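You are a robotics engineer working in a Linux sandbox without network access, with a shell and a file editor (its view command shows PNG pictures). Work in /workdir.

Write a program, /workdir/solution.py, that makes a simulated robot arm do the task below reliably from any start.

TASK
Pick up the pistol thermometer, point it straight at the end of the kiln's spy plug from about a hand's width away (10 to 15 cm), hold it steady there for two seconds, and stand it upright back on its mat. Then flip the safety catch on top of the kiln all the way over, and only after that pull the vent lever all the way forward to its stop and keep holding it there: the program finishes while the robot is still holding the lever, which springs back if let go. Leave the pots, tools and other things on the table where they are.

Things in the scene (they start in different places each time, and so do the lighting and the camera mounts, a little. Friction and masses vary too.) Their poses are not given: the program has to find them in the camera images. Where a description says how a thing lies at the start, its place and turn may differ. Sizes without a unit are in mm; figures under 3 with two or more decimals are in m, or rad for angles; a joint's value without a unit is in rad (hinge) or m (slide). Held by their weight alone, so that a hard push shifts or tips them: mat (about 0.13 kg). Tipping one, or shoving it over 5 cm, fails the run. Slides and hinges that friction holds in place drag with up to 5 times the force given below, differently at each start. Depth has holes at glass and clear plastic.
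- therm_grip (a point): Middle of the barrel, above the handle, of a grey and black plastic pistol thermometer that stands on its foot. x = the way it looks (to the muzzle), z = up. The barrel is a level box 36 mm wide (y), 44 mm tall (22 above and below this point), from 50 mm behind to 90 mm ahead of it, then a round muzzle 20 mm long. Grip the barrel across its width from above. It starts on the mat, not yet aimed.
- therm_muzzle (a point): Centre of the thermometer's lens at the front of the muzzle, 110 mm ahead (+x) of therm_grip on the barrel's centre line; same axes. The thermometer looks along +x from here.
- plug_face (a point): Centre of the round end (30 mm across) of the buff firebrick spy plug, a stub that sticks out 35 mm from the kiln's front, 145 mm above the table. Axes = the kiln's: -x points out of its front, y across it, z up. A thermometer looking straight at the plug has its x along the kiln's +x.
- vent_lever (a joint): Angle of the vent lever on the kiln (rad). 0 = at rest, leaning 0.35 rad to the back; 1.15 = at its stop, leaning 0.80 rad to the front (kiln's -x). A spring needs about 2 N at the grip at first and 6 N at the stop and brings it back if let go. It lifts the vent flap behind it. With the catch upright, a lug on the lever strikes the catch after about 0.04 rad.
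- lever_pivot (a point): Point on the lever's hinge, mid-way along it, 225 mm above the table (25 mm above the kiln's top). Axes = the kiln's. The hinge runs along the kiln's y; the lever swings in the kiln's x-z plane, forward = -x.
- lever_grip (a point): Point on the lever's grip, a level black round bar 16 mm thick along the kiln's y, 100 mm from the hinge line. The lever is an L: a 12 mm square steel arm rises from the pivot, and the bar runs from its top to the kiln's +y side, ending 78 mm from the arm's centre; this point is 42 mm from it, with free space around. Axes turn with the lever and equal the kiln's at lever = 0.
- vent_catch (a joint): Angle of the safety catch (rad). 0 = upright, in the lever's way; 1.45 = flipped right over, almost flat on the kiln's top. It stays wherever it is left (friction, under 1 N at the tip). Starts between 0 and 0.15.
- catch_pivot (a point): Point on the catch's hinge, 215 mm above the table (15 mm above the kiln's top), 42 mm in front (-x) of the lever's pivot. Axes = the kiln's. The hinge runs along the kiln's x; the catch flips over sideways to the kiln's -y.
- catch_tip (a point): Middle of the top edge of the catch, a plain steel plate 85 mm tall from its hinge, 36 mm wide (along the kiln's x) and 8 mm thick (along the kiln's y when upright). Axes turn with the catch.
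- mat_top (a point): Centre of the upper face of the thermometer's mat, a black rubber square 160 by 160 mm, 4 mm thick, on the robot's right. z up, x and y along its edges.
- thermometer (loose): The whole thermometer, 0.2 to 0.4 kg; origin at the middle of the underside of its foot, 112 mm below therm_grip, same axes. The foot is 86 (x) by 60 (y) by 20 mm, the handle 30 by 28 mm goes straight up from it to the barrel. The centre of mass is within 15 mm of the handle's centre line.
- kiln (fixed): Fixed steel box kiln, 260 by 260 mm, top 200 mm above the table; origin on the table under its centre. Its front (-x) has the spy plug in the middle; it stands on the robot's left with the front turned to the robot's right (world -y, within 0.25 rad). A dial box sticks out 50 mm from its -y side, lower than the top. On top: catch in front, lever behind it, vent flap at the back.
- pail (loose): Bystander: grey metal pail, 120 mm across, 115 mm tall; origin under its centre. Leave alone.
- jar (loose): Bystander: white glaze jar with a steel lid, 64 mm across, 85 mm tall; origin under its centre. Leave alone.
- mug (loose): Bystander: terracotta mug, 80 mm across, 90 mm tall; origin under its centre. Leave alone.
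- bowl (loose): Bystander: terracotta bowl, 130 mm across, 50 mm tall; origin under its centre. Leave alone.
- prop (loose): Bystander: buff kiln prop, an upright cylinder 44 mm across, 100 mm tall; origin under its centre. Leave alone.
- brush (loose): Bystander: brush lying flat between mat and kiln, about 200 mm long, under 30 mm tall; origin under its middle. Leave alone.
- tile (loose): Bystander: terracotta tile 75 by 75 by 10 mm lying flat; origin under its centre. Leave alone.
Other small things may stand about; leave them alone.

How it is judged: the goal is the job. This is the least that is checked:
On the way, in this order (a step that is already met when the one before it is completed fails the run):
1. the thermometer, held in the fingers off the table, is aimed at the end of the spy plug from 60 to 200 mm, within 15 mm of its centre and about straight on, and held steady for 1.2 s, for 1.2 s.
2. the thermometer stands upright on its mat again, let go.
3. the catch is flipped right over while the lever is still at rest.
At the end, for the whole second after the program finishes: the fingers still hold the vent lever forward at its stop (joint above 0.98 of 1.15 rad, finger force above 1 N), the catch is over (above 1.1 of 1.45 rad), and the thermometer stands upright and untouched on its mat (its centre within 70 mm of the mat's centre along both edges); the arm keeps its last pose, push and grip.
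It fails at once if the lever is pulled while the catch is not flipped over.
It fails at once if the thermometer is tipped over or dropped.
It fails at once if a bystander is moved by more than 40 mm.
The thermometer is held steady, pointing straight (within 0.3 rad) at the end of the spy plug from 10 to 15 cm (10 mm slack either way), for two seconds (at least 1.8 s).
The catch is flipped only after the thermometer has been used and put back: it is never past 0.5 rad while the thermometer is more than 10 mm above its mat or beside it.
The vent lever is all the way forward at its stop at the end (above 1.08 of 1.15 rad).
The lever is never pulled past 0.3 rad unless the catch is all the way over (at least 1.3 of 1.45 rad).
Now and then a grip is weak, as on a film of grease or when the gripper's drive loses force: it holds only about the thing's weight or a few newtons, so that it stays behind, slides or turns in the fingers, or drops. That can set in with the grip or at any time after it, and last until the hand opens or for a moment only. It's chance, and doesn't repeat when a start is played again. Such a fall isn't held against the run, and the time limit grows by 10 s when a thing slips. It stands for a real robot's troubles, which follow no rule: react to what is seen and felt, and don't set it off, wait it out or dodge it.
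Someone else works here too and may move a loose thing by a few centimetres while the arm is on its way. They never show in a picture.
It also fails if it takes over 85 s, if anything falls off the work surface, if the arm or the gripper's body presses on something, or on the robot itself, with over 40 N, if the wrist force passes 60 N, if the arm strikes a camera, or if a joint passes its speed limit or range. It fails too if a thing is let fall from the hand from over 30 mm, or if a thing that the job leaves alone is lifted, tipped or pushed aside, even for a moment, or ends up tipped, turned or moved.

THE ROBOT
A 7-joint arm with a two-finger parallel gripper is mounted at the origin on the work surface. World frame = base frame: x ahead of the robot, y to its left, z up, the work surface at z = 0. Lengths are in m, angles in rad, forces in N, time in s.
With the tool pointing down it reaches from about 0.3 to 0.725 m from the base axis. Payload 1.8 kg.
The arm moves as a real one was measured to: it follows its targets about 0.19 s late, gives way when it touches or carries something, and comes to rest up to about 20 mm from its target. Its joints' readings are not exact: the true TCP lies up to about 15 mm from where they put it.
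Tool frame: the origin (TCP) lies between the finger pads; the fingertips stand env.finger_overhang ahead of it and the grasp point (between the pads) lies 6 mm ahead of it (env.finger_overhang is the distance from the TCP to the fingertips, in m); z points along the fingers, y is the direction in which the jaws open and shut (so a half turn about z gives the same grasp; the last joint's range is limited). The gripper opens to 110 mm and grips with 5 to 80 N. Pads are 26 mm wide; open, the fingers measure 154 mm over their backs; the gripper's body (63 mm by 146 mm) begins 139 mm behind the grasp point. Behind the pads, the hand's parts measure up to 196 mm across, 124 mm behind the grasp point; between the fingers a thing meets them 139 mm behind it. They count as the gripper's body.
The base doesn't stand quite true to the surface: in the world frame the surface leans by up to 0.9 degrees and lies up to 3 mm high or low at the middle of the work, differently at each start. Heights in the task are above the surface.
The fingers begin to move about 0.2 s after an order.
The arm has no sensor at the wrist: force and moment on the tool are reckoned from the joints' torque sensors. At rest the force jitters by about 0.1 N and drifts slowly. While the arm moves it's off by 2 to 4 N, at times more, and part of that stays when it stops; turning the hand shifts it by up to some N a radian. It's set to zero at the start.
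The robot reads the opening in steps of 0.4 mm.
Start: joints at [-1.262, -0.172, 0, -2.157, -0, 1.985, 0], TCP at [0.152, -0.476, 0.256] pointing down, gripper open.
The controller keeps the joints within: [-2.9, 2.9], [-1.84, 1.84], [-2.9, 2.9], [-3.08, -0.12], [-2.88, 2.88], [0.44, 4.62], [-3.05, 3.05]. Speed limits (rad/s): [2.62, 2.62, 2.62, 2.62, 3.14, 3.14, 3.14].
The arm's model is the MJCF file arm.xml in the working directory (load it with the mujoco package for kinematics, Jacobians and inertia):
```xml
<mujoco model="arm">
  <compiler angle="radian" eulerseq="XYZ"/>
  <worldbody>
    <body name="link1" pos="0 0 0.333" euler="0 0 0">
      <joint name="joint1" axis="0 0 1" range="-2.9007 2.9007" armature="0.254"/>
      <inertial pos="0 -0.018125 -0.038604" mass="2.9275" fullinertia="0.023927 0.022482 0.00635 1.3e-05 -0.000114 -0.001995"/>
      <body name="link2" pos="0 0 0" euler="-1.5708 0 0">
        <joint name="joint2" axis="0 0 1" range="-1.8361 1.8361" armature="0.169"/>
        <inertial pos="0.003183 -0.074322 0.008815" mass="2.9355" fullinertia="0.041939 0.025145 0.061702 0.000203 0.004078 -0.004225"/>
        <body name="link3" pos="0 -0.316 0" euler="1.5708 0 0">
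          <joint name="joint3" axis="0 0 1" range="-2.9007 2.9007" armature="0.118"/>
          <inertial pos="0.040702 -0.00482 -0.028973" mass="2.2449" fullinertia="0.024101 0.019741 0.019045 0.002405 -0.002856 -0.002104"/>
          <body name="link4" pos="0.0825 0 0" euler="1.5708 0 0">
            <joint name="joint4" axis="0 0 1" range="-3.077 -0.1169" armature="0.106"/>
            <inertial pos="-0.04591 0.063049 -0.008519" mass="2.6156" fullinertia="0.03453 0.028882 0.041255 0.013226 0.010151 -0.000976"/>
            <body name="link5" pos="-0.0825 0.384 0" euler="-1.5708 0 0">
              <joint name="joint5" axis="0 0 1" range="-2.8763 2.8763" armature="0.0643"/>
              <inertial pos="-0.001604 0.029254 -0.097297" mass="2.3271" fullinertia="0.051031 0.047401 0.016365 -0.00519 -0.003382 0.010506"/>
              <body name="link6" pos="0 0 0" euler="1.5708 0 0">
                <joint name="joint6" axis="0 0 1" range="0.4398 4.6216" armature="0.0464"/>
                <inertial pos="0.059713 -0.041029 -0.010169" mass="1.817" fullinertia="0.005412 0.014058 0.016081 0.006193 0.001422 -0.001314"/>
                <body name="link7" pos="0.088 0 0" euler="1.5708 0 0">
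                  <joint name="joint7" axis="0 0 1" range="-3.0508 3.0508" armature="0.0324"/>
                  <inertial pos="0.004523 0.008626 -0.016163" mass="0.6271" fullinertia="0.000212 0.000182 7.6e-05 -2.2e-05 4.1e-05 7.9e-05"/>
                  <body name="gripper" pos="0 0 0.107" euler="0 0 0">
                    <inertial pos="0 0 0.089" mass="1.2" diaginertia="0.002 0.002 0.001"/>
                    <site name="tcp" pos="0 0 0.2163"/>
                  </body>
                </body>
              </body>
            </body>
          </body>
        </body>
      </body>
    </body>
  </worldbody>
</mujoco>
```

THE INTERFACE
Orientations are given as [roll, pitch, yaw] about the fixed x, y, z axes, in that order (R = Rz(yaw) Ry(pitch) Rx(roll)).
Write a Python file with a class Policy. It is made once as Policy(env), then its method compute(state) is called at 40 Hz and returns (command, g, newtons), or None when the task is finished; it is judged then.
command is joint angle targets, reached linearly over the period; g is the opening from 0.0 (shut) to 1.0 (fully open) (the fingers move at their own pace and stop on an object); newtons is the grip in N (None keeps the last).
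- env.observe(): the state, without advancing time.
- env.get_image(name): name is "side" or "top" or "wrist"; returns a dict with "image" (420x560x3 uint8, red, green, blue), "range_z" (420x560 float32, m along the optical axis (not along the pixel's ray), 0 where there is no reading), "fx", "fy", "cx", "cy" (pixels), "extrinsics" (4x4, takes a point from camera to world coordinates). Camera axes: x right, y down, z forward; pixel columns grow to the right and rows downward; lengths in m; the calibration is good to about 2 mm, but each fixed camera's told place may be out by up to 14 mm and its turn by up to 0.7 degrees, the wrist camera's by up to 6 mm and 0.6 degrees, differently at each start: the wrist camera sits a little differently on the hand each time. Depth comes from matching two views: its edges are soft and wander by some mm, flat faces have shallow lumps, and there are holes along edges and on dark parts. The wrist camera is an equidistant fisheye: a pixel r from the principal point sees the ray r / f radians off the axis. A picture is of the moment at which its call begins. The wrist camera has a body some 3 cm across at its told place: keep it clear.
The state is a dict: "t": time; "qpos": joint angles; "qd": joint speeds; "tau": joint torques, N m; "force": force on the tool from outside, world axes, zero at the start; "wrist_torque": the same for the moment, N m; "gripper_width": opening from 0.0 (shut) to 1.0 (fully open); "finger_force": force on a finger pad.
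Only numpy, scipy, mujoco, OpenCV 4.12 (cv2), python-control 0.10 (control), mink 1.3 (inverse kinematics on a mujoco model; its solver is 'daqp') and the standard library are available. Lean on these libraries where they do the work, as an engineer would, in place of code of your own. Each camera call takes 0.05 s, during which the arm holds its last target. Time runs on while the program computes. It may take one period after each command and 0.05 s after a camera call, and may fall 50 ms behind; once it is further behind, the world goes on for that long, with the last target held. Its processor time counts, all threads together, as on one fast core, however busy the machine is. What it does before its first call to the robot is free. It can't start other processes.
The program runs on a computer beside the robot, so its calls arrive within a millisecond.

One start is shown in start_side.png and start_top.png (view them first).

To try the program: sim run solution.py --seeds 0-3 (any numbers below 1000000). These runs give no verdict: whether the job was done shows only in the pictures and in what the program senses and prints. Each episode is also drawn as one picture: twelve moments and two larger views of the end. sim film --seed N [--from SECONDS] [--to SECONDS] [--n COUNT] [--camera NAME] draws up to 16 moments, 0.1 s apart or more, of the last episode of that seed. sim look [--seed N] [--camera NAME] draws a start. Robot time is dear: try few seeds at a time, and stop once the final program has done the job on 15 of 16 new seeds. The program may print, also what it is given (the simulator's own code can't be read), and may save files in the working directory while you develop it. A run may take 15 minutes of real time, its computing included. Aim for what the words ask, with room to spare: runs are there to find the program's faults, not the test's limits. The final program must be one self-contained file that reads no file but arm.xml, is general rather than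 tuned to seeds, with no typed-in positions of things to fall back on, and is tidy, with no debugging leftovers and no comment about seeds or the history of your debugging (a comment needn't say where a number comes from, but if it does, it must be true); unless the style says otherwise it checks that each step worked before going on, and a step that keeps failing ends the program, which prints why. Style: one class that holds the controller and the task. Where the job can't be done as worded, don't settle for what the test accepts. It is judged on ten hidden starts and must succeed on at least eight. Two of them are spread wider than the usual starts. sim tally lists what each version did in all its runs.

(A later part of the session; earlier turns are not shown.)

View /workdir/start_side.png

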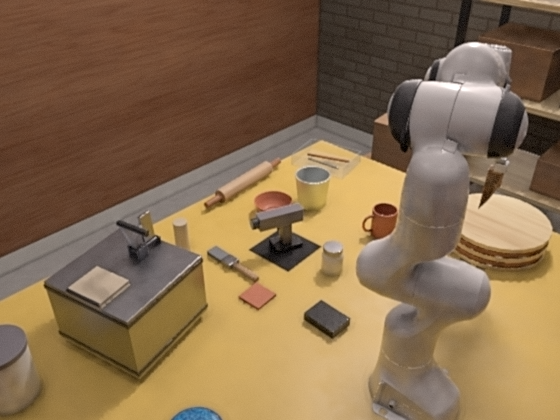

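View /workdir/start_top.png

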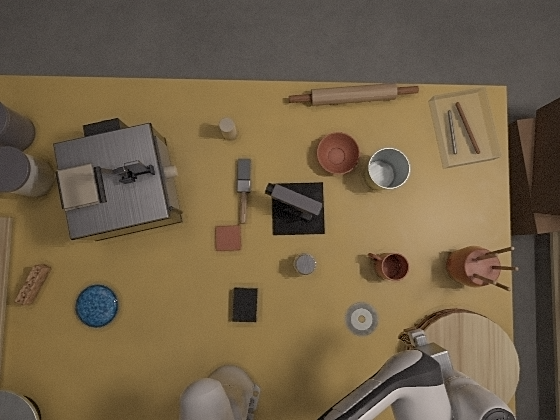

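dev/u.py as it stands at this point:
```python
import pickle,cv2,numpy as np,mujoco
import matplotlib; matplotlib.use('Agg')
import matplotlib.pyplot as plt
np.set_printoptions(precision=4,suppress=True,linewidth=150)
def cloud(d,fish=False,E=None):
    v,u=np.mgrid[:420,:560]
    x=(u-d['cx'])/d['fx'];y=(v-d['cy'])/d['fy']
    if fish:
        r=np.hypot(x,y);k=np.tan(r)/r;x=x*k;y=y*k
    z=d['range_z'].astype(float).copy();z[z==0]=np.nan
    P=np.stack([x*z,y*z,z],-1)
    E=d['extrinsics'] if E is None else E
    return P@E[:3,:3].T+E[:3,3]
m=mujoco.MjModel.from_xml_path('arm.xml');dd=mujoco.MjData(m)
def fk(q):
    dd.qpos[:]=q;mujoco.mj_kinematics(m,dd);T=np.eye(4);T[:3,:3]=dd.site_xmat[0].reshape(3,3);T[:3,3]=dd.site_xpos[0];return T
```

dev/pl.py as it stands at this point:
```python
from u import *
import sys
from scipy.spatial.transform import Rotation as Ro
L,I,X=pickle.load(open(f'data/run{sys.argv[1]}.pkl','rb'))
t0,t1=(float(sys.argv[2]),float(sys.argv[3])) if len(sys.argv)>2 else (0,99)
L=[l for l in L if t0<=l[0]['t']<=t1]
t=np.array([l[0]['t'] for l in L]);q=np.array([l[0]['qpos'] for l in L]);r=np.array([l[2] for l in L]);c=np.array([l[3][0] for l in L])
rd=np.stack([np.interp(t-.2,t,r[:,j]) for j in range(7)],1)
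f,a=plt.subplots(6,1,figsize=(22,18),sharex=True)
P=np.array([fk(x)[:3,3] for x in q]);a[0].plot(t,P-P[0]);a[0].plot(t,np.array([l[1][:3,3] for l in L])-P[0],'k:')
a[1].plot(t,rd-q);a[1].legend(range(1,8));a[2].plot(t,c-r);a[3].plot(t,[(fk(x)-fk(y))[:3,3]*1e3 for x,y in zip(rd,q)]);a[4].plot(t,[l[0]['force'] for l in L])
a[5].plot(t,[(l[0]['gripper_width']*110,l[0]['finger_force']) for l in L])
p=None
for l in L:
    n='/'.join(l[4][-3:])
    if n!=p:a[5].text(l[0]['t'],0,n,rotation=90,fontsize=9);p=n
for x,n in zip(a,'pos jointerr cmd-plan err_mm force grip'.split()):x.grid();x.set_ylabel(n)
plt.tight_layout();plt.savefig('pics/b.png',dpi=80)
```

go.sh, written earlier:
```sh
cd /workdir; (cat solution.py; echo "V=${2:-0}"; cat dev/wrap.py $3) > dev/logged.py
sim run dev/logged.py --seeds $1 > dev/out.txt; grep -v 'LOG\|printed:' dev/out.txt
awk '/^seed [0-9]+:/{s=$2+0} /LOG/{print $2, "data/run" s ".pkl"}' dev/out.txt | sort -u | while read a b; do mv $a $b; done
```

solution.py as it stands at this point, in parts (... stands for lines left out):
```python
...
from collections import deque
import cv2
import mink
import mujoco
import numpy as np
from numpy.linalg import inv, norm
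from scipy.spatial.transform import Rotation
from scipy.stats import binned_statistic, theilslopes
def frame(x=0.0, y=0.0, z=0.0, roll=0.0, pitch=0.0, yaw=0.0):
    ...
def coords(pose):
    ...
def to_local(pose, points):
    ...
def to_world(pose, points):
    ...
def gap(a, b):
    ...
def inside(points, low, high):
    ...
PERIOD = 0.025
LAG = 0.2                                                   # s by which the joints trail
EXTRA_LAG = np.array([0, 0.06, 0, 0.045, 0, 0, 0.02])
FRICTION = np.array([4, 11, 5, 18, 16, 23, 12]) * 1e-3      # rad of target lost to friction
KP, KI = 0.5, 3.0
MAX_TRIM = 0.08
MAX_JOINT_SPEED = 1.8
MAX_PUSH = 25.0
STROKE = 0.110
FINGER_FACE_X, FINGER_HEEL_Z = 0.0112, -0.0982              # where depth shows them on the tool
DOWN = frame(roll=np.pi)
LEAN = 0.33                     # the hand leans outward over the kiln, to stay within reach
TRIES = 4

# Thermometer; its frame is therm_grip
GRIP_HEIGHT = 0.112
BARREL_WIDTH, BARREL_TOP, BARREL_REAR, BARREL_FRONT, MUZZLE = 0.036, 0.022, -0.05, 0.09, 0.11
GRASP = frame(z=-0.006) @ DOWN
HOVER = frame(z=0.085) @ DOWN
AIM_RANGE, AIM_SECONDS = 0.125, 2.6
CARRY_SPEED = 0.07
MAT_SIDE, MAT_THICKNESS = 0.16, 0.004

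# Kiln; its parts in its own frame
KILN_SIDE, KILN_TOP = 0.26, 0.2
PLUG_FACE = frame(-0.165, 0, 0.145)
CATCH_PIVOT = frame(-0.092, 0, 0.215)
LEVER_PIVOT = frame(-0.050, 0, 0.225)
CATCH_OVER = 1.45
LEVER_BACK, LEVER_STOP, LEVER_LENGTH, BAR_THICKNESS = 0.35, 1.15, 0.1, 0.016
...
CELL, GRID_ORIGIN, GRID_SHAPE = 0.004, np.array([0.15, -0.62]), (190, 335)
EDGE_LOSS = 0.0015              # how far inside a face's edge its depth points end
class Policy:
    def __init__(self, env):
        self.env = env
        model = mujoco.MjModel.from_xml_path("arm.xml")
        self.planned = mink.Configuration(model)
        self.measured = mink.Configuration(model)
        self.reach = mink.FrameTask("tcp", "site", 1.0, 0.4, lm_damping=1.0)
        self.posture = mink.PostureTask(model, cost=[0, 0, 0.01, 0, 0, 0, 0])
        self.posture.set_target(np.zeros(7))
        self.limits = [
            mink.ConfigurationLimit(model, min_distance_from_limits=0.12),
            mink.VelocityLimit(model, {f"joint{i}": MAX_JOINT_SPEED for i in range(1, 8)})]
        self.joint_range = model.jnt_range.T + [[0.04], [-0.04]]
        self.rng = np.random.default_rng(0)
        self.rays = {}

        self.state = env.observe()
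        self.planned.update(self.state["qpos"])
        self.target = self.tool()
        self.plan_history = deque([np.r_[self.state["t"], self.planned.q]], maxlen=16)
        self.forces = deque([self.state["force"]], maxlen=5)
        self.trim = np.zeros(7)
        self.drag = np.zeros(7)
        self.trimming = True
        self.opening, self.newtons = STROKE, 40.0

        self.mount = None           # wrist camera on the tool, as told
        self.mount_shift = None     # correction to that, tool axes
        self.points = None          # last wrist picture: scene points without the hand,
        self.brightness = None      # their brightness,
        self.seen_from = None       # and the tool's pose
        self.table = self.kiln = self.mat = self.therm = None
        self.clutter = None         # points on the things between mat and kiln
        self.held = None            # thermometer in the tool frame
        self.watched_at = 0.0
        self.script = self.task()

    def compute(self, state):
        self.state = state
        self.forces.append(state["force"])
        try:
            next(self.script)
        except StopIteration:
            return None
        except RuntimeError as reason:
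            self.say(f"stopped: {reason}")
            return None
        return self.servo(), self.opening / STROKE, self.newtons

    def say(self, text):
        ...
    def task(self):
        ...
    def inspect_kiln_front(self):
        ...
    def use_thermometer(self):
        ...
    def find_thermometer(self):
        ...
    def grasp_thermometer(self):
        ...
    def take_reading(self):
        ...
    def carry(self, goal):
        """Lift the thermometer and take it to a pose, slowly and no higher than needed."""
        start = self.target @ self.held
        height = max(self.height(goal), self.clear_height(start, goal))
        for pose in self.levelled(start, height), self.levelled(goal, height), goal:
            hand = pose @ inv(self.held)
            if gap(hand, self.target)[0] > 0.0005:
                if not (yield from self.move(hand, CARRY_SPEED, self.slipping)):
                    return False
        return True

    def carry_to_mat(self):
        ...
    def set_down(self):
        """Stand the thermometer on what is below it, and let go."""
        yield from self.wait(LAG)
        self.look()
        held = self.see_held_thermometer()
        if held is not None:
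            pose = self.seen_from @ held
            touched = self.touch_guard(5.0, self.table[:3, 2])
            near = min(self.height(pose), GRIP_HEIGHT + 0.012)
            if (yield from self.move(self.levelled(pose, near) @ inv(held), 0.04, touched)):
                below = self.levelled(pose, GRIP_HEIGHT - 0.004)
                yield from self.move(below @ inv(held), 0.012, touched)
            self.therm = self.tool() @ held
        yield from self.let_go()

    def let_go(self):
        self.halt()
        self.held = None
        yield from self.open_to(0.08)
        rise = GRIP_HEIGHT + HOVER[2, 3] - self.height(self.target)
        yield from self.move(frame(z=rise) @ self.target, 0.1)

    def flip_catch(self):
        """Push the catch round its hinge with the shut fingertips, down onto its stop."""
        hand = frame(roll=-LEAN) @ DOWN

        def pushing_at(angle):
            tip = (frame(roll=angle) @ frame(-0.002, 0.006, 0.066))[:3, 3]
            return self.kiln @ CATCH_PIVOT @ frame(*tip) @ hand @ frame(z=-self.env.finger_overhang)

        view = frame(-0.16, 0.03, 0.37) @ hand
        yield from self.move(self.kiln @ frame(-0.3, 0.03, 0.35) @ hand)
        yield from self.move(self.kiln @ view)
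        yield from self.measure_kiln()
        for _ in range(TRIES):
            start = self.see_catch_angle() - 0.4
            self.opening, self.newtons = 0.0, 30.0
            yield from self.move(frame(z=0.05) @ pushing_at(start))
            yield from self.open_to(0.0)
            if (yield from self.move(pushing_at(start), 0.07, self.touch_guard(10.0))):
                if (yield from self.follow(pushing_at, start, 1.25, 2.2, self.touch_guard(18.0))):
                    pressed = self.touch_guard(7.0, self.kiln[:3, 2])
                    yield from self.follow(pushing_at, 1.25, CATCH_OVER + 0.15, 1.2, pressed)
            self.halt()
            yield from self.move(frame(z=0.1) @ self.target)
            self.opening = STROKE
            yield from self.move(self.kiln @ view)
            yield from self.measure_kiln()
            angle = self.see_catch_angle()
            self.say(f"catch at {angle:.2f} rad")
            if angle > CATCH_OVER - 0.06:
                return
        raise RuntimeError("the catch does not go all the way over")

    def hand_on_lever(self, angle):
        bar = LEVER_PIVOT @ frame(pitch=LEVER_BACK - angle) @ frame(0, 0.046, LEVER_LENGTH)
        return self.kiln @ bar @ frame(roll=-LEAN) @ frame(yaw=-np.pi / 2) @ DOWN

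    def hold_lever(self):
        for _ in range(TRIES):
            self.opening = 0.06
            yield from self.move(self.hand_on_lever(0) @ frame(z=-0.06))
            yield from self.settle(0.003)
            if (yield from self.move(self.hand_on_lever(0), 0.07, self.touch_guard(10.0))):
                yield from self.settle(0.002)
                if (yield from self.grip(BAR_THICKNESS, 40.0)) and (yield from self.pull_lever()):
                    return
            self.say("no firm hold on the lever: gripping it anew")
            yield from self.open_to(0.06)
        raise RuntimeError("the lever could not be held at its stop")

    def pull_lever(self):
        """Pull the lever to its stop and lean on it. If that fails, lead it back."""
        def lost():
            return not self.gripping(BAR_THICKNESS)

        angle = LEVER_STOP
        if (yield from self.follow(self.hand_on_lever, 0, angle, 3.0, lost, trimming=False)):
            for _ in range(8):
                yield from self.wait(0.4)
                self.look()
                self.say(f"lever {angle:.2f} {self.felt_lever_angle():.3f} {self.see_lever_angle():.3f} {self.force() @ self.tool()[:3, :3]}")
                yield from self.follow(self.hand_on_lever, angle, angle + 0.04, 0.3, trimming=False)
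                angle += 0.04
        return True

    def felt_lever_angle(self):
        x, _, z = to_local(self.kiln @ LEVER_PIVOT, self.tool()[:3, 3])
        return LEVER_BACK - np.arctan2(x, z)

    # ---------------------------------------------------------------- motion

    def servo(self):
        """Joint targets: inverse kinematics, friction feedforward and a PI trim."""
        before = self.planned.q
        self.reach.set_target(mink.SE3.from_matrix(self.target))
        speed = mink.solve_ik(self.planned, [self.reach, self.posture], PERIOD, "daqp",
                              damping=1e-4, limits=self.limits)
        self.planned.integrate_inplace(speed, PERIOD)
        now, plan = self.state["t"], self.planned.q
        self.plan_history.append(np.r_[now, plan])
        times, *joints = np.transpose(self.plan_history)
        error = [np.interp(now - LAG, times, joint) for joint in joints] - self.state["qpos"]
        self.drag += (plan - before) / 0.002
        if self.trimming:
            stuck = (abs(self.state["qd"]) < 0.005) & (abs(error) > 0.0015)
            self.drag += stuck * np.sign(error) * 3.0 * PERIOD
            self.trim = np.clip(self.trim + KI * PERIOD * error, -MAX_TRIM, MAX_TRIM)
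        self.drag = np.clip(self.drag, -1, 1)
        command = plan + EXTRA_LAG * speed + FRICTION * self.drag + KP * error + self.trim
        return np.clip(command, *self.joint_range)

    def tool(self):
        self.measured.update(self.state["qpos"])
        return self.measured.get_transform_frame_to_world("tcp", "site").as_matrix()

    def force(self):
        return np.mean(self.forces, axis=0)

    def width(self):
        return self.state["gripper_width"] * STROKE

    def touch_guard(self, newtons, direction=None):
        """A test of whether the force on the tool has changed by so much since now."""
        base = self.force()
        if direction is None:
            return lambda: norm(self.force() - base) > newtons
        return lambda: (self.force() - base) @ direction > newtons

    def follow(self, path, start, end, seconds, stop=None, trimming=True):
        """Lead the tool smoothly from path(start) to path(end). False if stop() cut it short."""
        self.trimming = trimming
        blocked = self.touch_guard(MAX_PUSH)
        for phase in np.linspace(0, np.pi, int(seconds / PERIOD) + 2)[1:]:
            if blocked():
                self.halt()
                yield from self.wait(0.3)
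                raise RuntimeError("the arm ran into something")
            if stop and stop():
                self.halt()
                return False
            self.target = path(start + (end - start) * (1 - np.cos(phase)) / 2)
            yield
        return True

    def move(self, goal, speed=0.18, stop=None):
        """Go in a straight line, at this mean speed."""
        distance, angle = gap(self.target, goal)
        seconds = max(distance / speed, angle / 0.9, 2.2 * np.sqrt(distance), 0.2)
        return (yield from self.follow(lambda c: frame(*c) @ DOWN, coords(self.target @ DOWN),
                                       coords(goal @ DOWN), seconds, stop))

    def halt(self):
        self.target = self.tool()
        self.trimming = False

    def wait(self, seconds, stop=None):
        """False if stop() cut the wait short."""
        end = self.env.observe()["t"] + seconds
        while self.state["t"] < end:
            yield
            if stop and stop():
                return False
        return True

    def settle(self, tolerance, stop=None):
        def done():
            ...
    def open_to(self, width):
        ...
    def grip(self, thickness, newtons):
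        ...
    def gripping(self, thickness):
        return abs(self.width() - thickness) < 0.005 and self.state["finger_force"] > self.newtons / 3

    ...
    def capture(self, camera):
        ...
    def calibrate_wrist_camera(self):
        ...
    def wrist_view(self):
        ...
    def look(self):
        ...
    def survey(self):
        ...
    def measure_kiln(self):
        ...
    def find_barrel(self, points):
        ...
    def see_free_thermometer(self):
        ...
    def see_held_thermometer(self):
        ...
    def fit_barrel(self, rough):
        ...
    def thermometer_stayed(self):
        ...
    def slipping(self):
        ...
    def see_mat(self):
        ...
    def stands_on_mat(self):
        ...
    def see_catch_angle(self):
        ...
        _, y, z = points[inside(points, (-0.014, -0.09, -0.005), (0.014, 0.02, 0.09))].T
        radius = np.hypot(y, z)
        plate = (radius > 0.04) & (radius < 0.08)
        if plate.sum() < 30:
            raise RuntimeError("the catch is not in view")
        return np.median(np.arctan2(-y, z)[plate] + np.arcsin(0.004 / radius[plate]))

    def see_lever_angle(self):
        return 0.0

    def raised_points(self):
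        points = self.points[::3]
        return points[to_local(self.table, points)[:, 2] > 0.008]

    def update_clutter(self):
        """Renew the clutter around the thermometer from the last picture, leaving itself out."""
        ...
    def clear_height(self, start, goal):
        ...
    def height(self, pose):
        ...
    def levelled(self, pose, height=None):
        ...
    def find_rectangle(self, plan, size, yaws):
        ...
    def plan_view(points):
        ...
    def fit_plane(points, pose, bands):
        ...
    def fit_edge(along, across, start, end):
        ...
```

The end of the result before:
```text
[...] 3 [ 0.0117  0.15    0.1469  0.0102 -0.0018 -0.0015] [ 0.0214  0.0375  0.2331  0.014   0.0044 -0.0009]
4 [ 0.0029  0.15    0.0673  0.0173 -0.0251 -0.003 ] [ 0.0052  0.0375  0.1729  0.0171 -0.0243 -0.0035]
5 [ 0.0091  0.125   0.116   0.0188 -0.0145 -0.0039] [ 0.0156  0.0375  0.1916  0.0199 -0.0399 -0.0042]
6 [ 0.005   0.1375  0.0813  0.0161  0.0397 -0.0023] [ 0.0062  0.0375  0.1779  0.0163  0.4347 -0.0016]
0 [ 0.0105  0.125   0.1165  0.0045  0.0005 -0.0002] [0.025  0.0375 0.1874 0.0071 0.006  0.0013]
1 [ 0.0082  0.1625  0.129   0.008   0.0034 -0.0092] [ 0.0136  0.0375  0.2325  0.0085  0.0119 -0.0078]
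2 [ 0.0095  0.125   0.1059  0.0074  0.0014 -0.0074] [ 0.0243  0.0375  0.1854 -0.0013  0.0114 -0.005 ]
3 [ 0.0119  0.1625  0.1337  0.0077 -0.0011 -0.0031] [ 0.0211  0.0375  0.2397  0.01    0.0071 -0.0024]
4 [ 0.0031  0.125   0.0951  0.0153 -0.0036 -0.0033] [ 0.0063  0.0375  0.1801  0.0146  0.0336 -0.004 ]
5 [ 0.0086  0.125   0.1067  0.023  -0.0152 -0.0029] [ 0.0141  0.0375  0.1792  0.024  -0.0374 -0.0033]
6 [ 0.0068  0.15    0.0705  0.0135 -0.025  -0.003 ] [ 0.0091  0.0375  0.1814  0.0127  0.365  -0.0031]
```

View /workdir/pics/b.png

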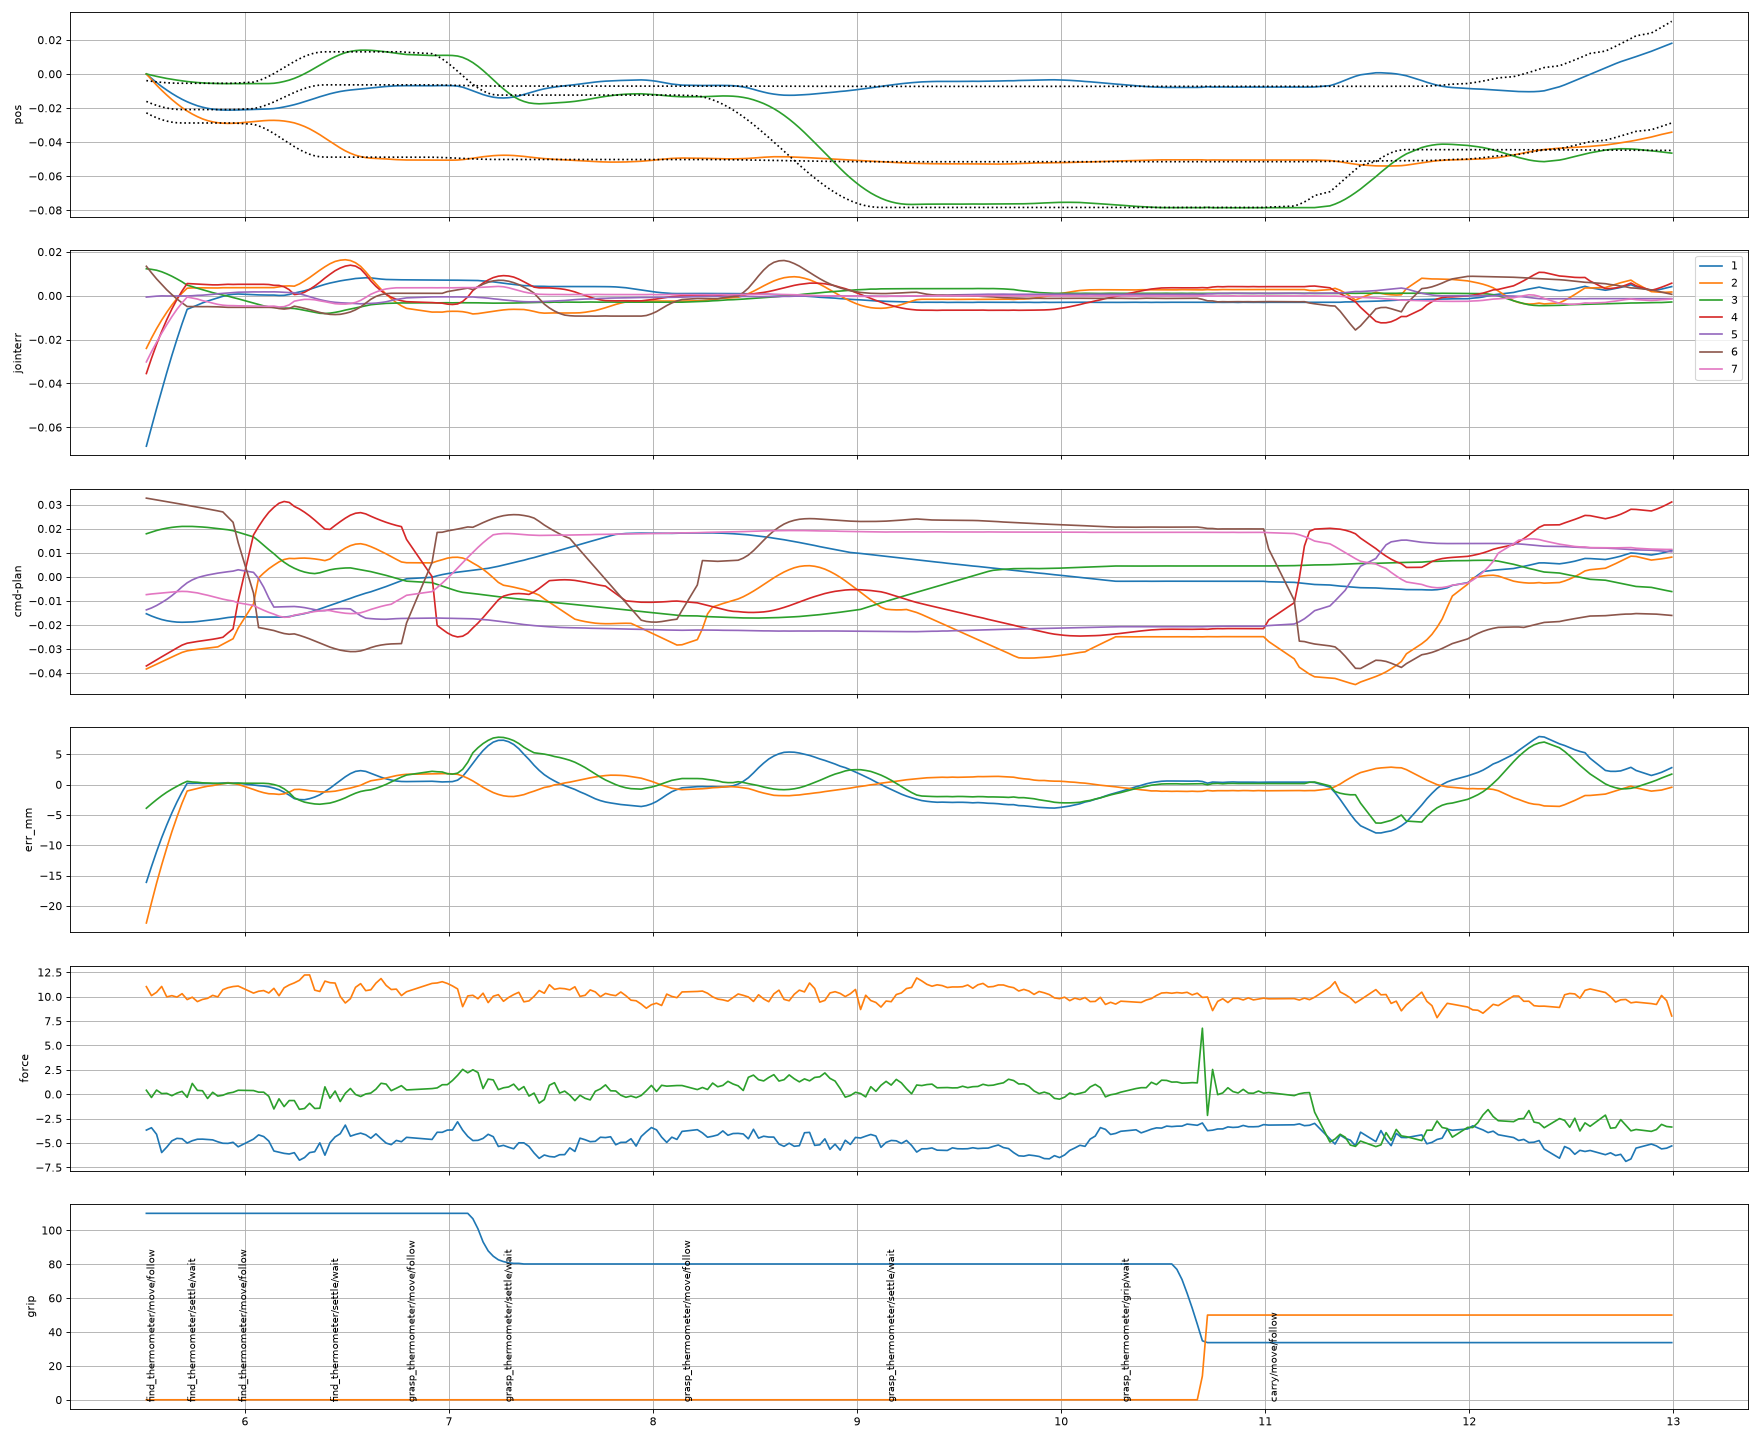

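```bash
cd /workdir; cat > dev/ident.py <<'E'
from u import *
from scipy.optimize import least_squares
import sys
dt=.0125;n=120
def mats(x):
    dd.qpos[:]=x;mujoco.mj_forward(m,dd);M=np.zeros((7,7))
    for i in range(7):mujoco.mj_mulM(m,dd,M[i],np.eye(7)[i])
    J=np.zeros((6,7));mujoco.mj_jacSite(m,dd,J[:3],J[3:],0);return M,J[:3].T@J[:3],J[3:].T@J[3:]
def step(p,q,v,c,M,Gp,Gr,ext=0):
    K=np.diag(p[:7])+p[7]*Gp+p[8]*Gr;D=np.diag(p[9:16])+p[16]*Gp+p[17]*Gr;f=p[18:25]*dt
    A=M+dt*D;b=np.einsum('nij,nj->ni',M,v)+dt*(np.einsum('nij,nj->ni',K,c-q)+p[25:32]+ext)
    w=np.linalg.solve(A,(b-f*np.sign(v))[...,None])[...,0]*(v!=0)
    for _ in range(14):
        for j in range(7):
            r=b[:,j]-(A[:,j]*w).sum(1)+A[:,j,j]*w[:,j];w[:,j]=np.sign(r)*np.maximum(abs(r)-f[j],0)/A[:,j,j]
    return q+dt*w,w
if __name__=='__main__':
  s=sys.argv[1];L,I,X=pickle.load(open(f'data/run{s}.pkl','rb'))
  t=np.array([l[0]['t'] for l in L]);q=np.array([l[0]['qpos'] for l in L]);v=np.array([l[0]['qd'] for l in L]);c=np.array([l[3][0] for l in L]);ff=np.array([l[0]['finger_force'] for l in L])
  tc=np.r_[t[1:],t[-1]+.025]
  tc,c=np.c_[tc[1:]-.0249,tc[1:]].ravel(),np.stack([c[:-1],c[1:]],1).reshape(-1,7)
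  T=np.array([a+dt*np.arange(n) for a in np.arange(.5,t[-1]-2,.7) if ff[(t>a-.2)&(t<a+n*dt+.1)].max()<.1])
  it=lambda T,t,y:np.stack([np.interp(T,t,y[:,j]) for j in range(7)],-1)
  Q=it(T,t,q);V=it(T,t,v);G=np.array([[mats(x) for x in r] for r in Q])
  p0=np.r_[40,30,50,25,35,25,10,400,15,4,6,5,5,3,2,1,37,2,1.,1.5,1,1,.8,.8,.3,np.zeros(7),.07];sc=np.where(p0>0,p0,.5)
  def res(x):
    p=p0+x*sc;C=it(T-p[32],tc,c);a=Q[:,0];b=V[:,0];o=[]
    for k in range(n-1):
        a,b=step(p,a,b,C[:,k],G[:,k,0],G[:,k,1],G[:,k,2]);o.append(a-Q[:,k+1])
    return np.r_[np.ravel(o[::4]),x*.004]
  def jac(x):
    r=res(x);return np.stack([(res(x+.01*e)-r)/.01 for e in np.eye(33)],1)
  print(res(np.zeros(33)).std());r=least_squares(res,np.zeros(33),jac,max_nfev=14);p=p0+r.x*sc
  print(s,r.fun.std(),'K',p[:9],'D',p[9:18],'f',p[18:25],'off',p[25:32],p[32],sep='\n');np.save(f'data/p{s}.npy',p)
E
export OMP_NUM_THREADS=1; python dev/ident.py 0 > /tmp/0 & python dev/ident.py 1 >/tmp/1; wait; cat /tmp/0 /tmp/1
```

```text
0.008688573867018101
0
0.0018540729603353
K
[ 63.3207  49.5732  58.4675  31.3419 146.493   46.7423  20.4852 308.5681  20.4629]
D
[ 8.7906  8.3662  7.9625  7.5127 16.9182  4.9845  2.4797 24.5427  2.8491]
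f
[1.2922 1.0865 0.7675 0.772  2.9909 1.3643 0.4739]
off
[ 0.1998  1.3248  0.324  -0.6288  0.4763 -0.0208  0.0812]
0.06527684482804869
0.007453564852262091
1
0.0018536347539446852
K
[ 52.0461  49.2962  44.7207  31.5429 132.1102  43.3845  25.206  307.1303  23.3413]
D
[ 7.0585  8.252   5.109   7.4363 13.6576  4.2995  2.9462 26.3743  3.242 ]
f
[0.9777 1.1426 0.7616 0.684  2.7556 1.3121 0.6066]
off
[ 0.1087  1.5299  0.2646 -0.8621  0.4696 -0.2413  0.0831]
0.06700280242772584
```

```bash
cd /workdir; cat > dev/ed.py <<'E'
s=open('solution.py').read()
def rep(a,b):
    global s
    assert s.count(a)==1,(s.count(a),a);s=s.replace(a,b)
def between(a,b,new):
    global s
    i=s.index(a);j=s.index(b,i);s=s[:i]+new+s[j:]
def save():open('solution.py','w').write(s)
E
cat > dev/e1.py <<'E'
from ed import *
between('LAG = 0.2','MAX_TRIM','''# The arm as springs and dampers to a delayed target, fitted to recorded motions.
DELAY = 0.08
JOINT_STIFFNESS = np.diag([57, 49, 52, 31, 139, 45, 23])
JOINT_DAMPING = np.diag([7.9, 8.3, 6.5, 7.5, 15.3, 4.6, 2.7])
TOOL_STIFFNESS = np.diag([308] * 3 + [22] * 3)
TOOL_DAMPING = np.diag([25] * 3 + [3] * 3)
FRICTION = np.array([1.05, 1.05, 0.7, 0.68, 2.6, 1.25, 0.5])
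STRAY_TORQUE = np.array([0.15, 1.4, 0.3, -0.75, 0.47, -0.13, 0.08])
SMOOTHING = 16.0                # rad/s, of the filter on the planned joint angles
KP, KI = 0.6, 3.0
''')
between('        self.plan_history =','        self.forces =','''        self.smooth, self.smooth_speed = self.planned.q, np.zeros(7)
        self.history = deque([np.r_[self.state["t"], self.smooth]], maxlen=8)
        self.periods = 1            # control periods since the last command
''')
rep('''        self.drag = np.zeros(7)
''','''        self.drag = np.zeros(7)     # which way each joint works against its friction, -1 to 1
        self.load = np.zeros(3)     # force expected on the tool from outside
''')
rep('''        self.state = state
''','''        self.periods = int(np.clip(round((state["t"] - self.state["t"]) / PERIOD), 1, 3))
        self.state = state
''')
rep('cost=[0, 0, 0.01, 0, 0, 0, 0])','cost=[0, 0, 0.1, 0, 0, 0, 0], gain=0.01)')
between('    def servo','    def tool','''    def servo(self):
        """Joint targets: inverse kinematics, smoothing, model feedforward and a PI trim."""
        self.reach.set_target(mink.SE3.from_matrix(self.target))
        for _ in range(self.periods):
            speed = mink.solve_ik(self.planned, [self.reach, self.posture], PERIOD, "daqp",
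                                  damping=5e-4, limits=self.limits)
            self.planned.integrate_inplace(speed, PERIOD)
        before = self.smooth
        for late in range(self.periods)[::-1]:
            plan = self.planned.q - late * PERIOD * self.smooth_speed
            acceleration = SMOOTHING * (SMOOTHING * (plan - self.smooth) - 2 * self.smooth_speed)
            self.smooth_speed = self.smooth_speed + PERIOD * acceleration
            self.smooth = self.smooth + PERIOD * self.smooth_speed
        self.history.append(np.r_[self.state["t"], self.smooth])
        times, *joints = np.transpose(self.history)
        error = [np.interp(times[-1] - DELAY, times, joint) for joint in joints] - self.state["qpos"]

        self.drag += (self.smooth - before) / 0.001
        if self.trimming:
            stuck = (abs(self.state["qd"]) < 0.005) & (abs(error) > 0.0015)
            self.drag += stuck * np.sign(error) * 3.0 * PERIOD
            self.trim = np.clip(self.trim + KI * PERIOD * error, -MAX_TRIM, MAX_TRIM)
        self.drag = np.clip(self.drag, -1, 1)

        jacobian = self.planned.get_frame_jacobian("tcp", "site")
        stiffness = JOINT_STIFFNESS + jacobian.T @ TOOL_STIFFNESS @ jacobian
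        damping = JOINT_DAMPING + jacobian.T @ TOOL_DAMPING @ jacobian
        torque = (self.planned.get_inertia_matrix() @ acceleration + damping @ self.smooth_speed
                  + FRICTION * self.drag - STRAY_TORQUE
                  - jacobian[:3].T @ (self.load @ self.target[:3, :3]))
        command = self.smooth + np.linalg.solve(stiffness, torque) + KP * error + self.trim
        return np.clip(command, *self.joint_range)

''')
between('    def follow','    def move','''    def follow(self, path, start, end, seconds, stop=None, trimming=True):
        """Lead the tool smoothly from path(start) to path(end). False if stop() cut it short."""
        self.trimming = trimming
        blocked = self.touch_guard(MAX_PUSH)
        elapsed = PERIOD
        while True:
            if blocked():
                self.halt()
                yield from self.wait(0.3)
                raise RuntimeError("the arm ran into something")
            if stop and stop():
                self.halt()
                return False
            share = (1 - np.cos(np.pi * min(elapsed / seconds, 1))) / 2
            self.target = path(start + (end - start) * share)
            yield
            if elapsed >= seconds:
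                return True
            elapsed += self.periods * PERIOD

''')
between('    def halt','    def wait','''    def halt(self):
        """Stay where the arm is now, and stop pushing."""
        self.target = self.tool()
        self.planned.update(self.state["qpos"])
        self.smooth, self.smooth_speed = self.planned.q, np.zeros(7)
        self.history.clear()
        self.drag[:] = 0
        self.trimming = False

''')
rep('self.wait(LAG)','self.wait(0.2)')
rep('2.2 * np.sqrt(distance)','2.8 * np.sqrt(distance)')
save()
E
python dev/e1.py; cat > dev/off.py <<'E'
from u import *
import sys;sys.path.insert(0,'.')
import solution as S,ident
from solution import frame,DOWN
class E:
    finger_overhang=.025
    def __init__(s):s.t=0;s.q=np.array([[-1.262,-.172,0,-2.157,0,1.985,0]]);s.v=np.zeros((1,7))
    def observe(s):return dict(t=s.t,qpos=s.q[0].copy(),qd=s.v[0].copy(),force=np.zeros(3),gripper_width=1,finger_force=0)
class P(S.Policy):
    def task(s):
        s.kiln=K;hand=frame(roll=-S.LEAN)@DOWN;s.ts=[]
        for T,v in[(K@frame(-.29,0,.26)@DOWN,.25),(TH@S.HOVER,.18),(TH@S.GRASP,.07),(TH@frame(z=.03)@DOWN,.07),(K@frame(-.4,0,.14)@DOWN,.07),(K@frame(-.3,.03,.35)@hand,.18),(K@frame(-.16,.03,.37)@hand,.18),(K@frame(-.09,-.06,.25)@hand,.1),(K@frame(-.16,.03,.37)@hand,.18),(s.hand_on_lever(0)@frame(z=-.06),.18),(s.hand_on_lever(0),.07)]:
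            yield from s.move(T,v);t=s.state['t'];yield from s.settle(.002);s.ts.append(s.state['t']-t)
        yield from s.follow(s.hand_on_lever,0,1.15,3)
def run(p,plot=0):
    e=E();pol=P(e);C=[(-1,*e.q[0]),(0,*e.q[0])];R=[]
    while 1:
        r=pol.compute(e.observe())
        if r is None:break
        C.append((e.t+.025,*r[0]));c=np.array(C[-10:])
        h=np.array(pol.history);ref=[np.interp(e.t-S.DELAY,h[:,0],h[:,j+1]) for j in range(7)]
        R.append((e.t,*((fk(ref)-fk(e.q[0]))[:3,3]*1e3),*e.q[0],abs(e.v).max(),S.gap(fk(pol.planned.q),pol.target)[0]*1e3))
        for _ in range(2):
            G=[g[None] for g in ident.mats(e.q[0])];e.q,e.v=ident.step(p,e.q,e.v,np.array([[np.interp(e.t-p[32],c[:,0],c[:,j+1]) for j in range(7)]]),*G);e.t+=.0125
    R=np.array(R);print('rms',R[:,1:4].std().round(2),'max',abs(R[:,1:4]).max().round(1),'v,ik',R[:,-2:].max(0),'settle',round(sum(pol.ts),1),R[:,4:11].min(0).round(2),R[:,4:11].max(0).round(2))
K=frame(.57,.347,0,yaw=1.81);TH=frame(.44,-.17,.116,yaw=1.58);p=np.load('data/p1.npy')
for S.DELAY,S.KP,S.KI in[(.08,.6,3),(.1,.6,3),(.09,.3,2),(.09,1,3),(.09,.6,2)]:print(S.DELAY,S.KP,S.KI,end=' ');run(p)
for K,TH in[(frame(.66,.4,0,yaw=1.85),frame(.72,-.15,.116,yaw=.6)),(frame(.46,.24,0,yaw=1.3),frame(.4,-.36,.116,yaw=2.4))]:run(p)
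E
python dev/off.py
```

```text
0.08 0.6 3 rms 0.83 max 3.8 v,ik [1.8116 5.8371] settle 5.0 [-1.26 -0.38  0.   -2.45 -0.51  1.84 -1.95] [ 0.64  0.42  0.53 -1.6   0.99  2.38  0.64]
0.1 0.6 3 rms 0.57 max 2.9 v,ik [1.8047 5.8365] settle 5.1 [-1.26 -0.38  0.   -2.45 -0.51  1.85 -1.95] [ 0.64  0.42  0.51 -1.6   0.98  2.38  0.64]
0.09 0.3 2 rms 0.57 max 3.0 v,ik [1.8079 5.837 ] settle 4.7 [-1.26 -0.38  0.   -2.45 -0.51  1.85 -1.95] [ 0.64  0.42  0.52 -1.6   0.98  2.38  0.64]
0.09 1 3 rms 0.75 max 3.5 v,ik [1.8083 5.8364] settle 5.1 [-1.26 -0.38 -0.   -2.45 -0.51  1.84 -1.95] [ 0.64  0.42  0.51 -1.6   0.99  2.38  0.64]
0.09 0.6 2 rms 0.55 max 3.0 v,ik [1.8079 5.837 ] settle 4.7 [-1.26 -0.38  0.   -2.45 -0.51  1.85 -1.95] [ 0.64  0.42  0.52 -1.6   0.98  2.38  0.64]
rms 0.62 max 3.2 v,ik [1.803  3.5809] settle 4.2 [-1.26 -0.35 -0.2  -2.33 -0.46  1.59 -1.82] [ 0.9   0.84  0.05 -0.84  0.96  2.24  0.51]
rms 0.55 max 2.7 v,ik [ 1.7954 21.7202] settle 9.8 [-1.26 -1.72 -1.6  -2.96 -1.55  1.17 -2.93] [ 1.25 -0.07  0.18 -1.91  1.06  2.45  1.12]
```

```bash
cd /workdir; cat > dev/e2.py <<'E'
from ed import *
rep('DELAY = 0.08','DELAY = 0.09');rep('KP, KI = 0.6, 3.0','KP, KI = 0.5, 2.2')
rep('''        return self.kiln @ bar @ frame(roll=-LEAN) @ frame(yaw''','''        lean = np.interp(norm(self.kiln[:2, 3]), (0.58, 0.72), (0, LEAN))
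        return self.kiln @ bar @ frame(roll=-lean) @ frame(yaw''')
rep('frame(z=-0.06))','frame(z=-0.08))');rep('frame(-0.16, 0.03, 0.37)','frame(-0.16, 0.03, 0.385)')
between('    def pull_lever','    def felt_lever','''    def pull_lever(self):
        """Pull the lever until more force takes it no further. If the grip fails, lead it back."""
        def lost():
            return not self.gripping(BAR_THICKNESS)

        def pulling(angle):
            hand = self.hand_on_lever(angle)
            newtons = np.interp(angle, (0, LEVER_STOP, LEVER_STOP + 0.24), (2, 6, 18))
            self.load = -newtons * hand[:3, 1]
            return hand

        angle, reached = 0.0, 0.0
        for goal in LEVER_STOP + np.array([0.06, 0.12, 0.18, 0.24]):
            seconds = 0.3 + 2.2 * (goal - angle)
            pulled = yield from self.follow(pulling, angle, goal, seconds, lost, trimming=False)
            if not (pulled and (yield from self.wait(0.6, lost))):
                break
            angle, before, reached = goal, reached, self.felt_lever_angle()
            if reached > LEVER_STOP - 0.07 and abs(reached - before) < 0.025:
                self.say(f"holding the lever at its stop, {reached:.2f} rad")
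                return True
        yield from self.follow(pulling, self.felt_lever_angle(), 0.0, 2.0, trimming=False)
        self.load = np.zeros(3)
        return False

''')
between('    def see_lever_angle','    def raised_points','')
rep('''        start = self.target @ self.held
''','''        self.load = np.array([0, 0, -THERM_WEIGHT])
        start = self.target @ self.held
''')
rep('''        self.held = None
        yield''','''        self.held, self.load = None, np.zeros(3)
        yield''')
rep('GRIP_HEIGHT = 0.112\n','GRIP_HEIGHT = 0.112\nTHERM_WEIGHT = 3.0\n')
rep('abs(self.width() - thickness) < 0.005','abs(self.width() - thickness) < 0.007')
save()
E
python dev/e2.py; sed -i '/^for S.DELAY/d' dev/off.py; python dev/off.py; bash dev/go.sh 2-5; python dev/pl.py 2
```

View /workdir/pics/b.png

```text
rms 0.61 max 3.2 v,ik [1.8018 3.5809] settle 4.2 [-1.26 -0.35 -0.2  -2.33 -0.46  1.59 -1.82] [ 0.9   0.84  0.05 -0.84  0.96  2.24  0.51]
rms 0.57 max 2.6 v,ik [ 1.7841 21.7202] settle 8.5 [-1.26 -1.72 -1.6  -2.7  -1.55  1.17 -2.93] [ 1.25  0.06  0.03 -1.56  0.82  2.34  0.95]
seed 2: ran (42.23 s, 0.33 s of it while the program computed)
  peaks (forces smoothed over 0.04 s; joint_speed as a share of its limit): {'wrist_N': 14.63, 'joint_speed': 0.53}
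     15.2 s  reading taken from 125 mm, 1.5 mm off the plug's centre
     22.0 s    on mat [-0.0054  0.0014  0.     -0.0009 -0.     -0.3738]
     32.3 s  catch at 1.46 rad
     40.9 s  holding the lever at its stop, 1.20 rad
seed 3: ran (41.94 s, 0.34 s of it while the program computed)
  peaks (forces smoothed over 0.04 s; joint_speed as a share of its limit): {'wrist_N': 15.54, 'joint_speed': 0.57}
     15.9 s  reading taken from 126 mm, 1.3 mm off the plug's centre
     22.0 s    on mat [-0.0028  0.0024 -0.0001  0.0002  0.0004  0.0223]
     31.9 s  catch at 1.45 rad
     40.6 s  holding the lever at its stop, 1.19 rad
seed 4: ran (40.41 s, 0.33 s of it while the program computed)
  peaks (forces smoothed over 0.04 s; joint_speed as a share of its limit): {'wrist_N': 16.11, 'joint_speed': 0.55}
     14.4 s  reading taken from 125 mm, 2.2 mm off the plug's centre
     20.6 s    on mat [-0.0012 -0.0046 -0.0009  0.0012 -0.     -0.0038]
     30.5 s  catch at 1.46 rad
     39.1 s  holding the lever at its stop, 1.19 rad
seed 5: ran (45.83 s, 0.3 s of it while the program computed)
  peaks (forces smoothed over 0.04 s; joint_speed as a share of its limit): {'wrist_N': 15.91, 'joint_speed': 0.57}
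     18.1 s  reading taken from 124 mm, 1.1 mm off the plug's centre
     25.6 s    on mat [-0.0037  0.0019 -0.0001 -0.0021 -0.0001 -0.3181]
     36.0 s  catch at 1.45 rad
     44.5 s  holding the lever at its stop, 1.18 rad
seed 2 drawn, picture: /workdir/pics/film_21_2.png
seed 3 drawn, picture: /workdir/pics/film_21_3.png
seed 4 drawn, picture: /workdir/pics/film_21_4.png
seed 5 drawn, picture: /workdir/pics/film_21_5.png
4 run
```

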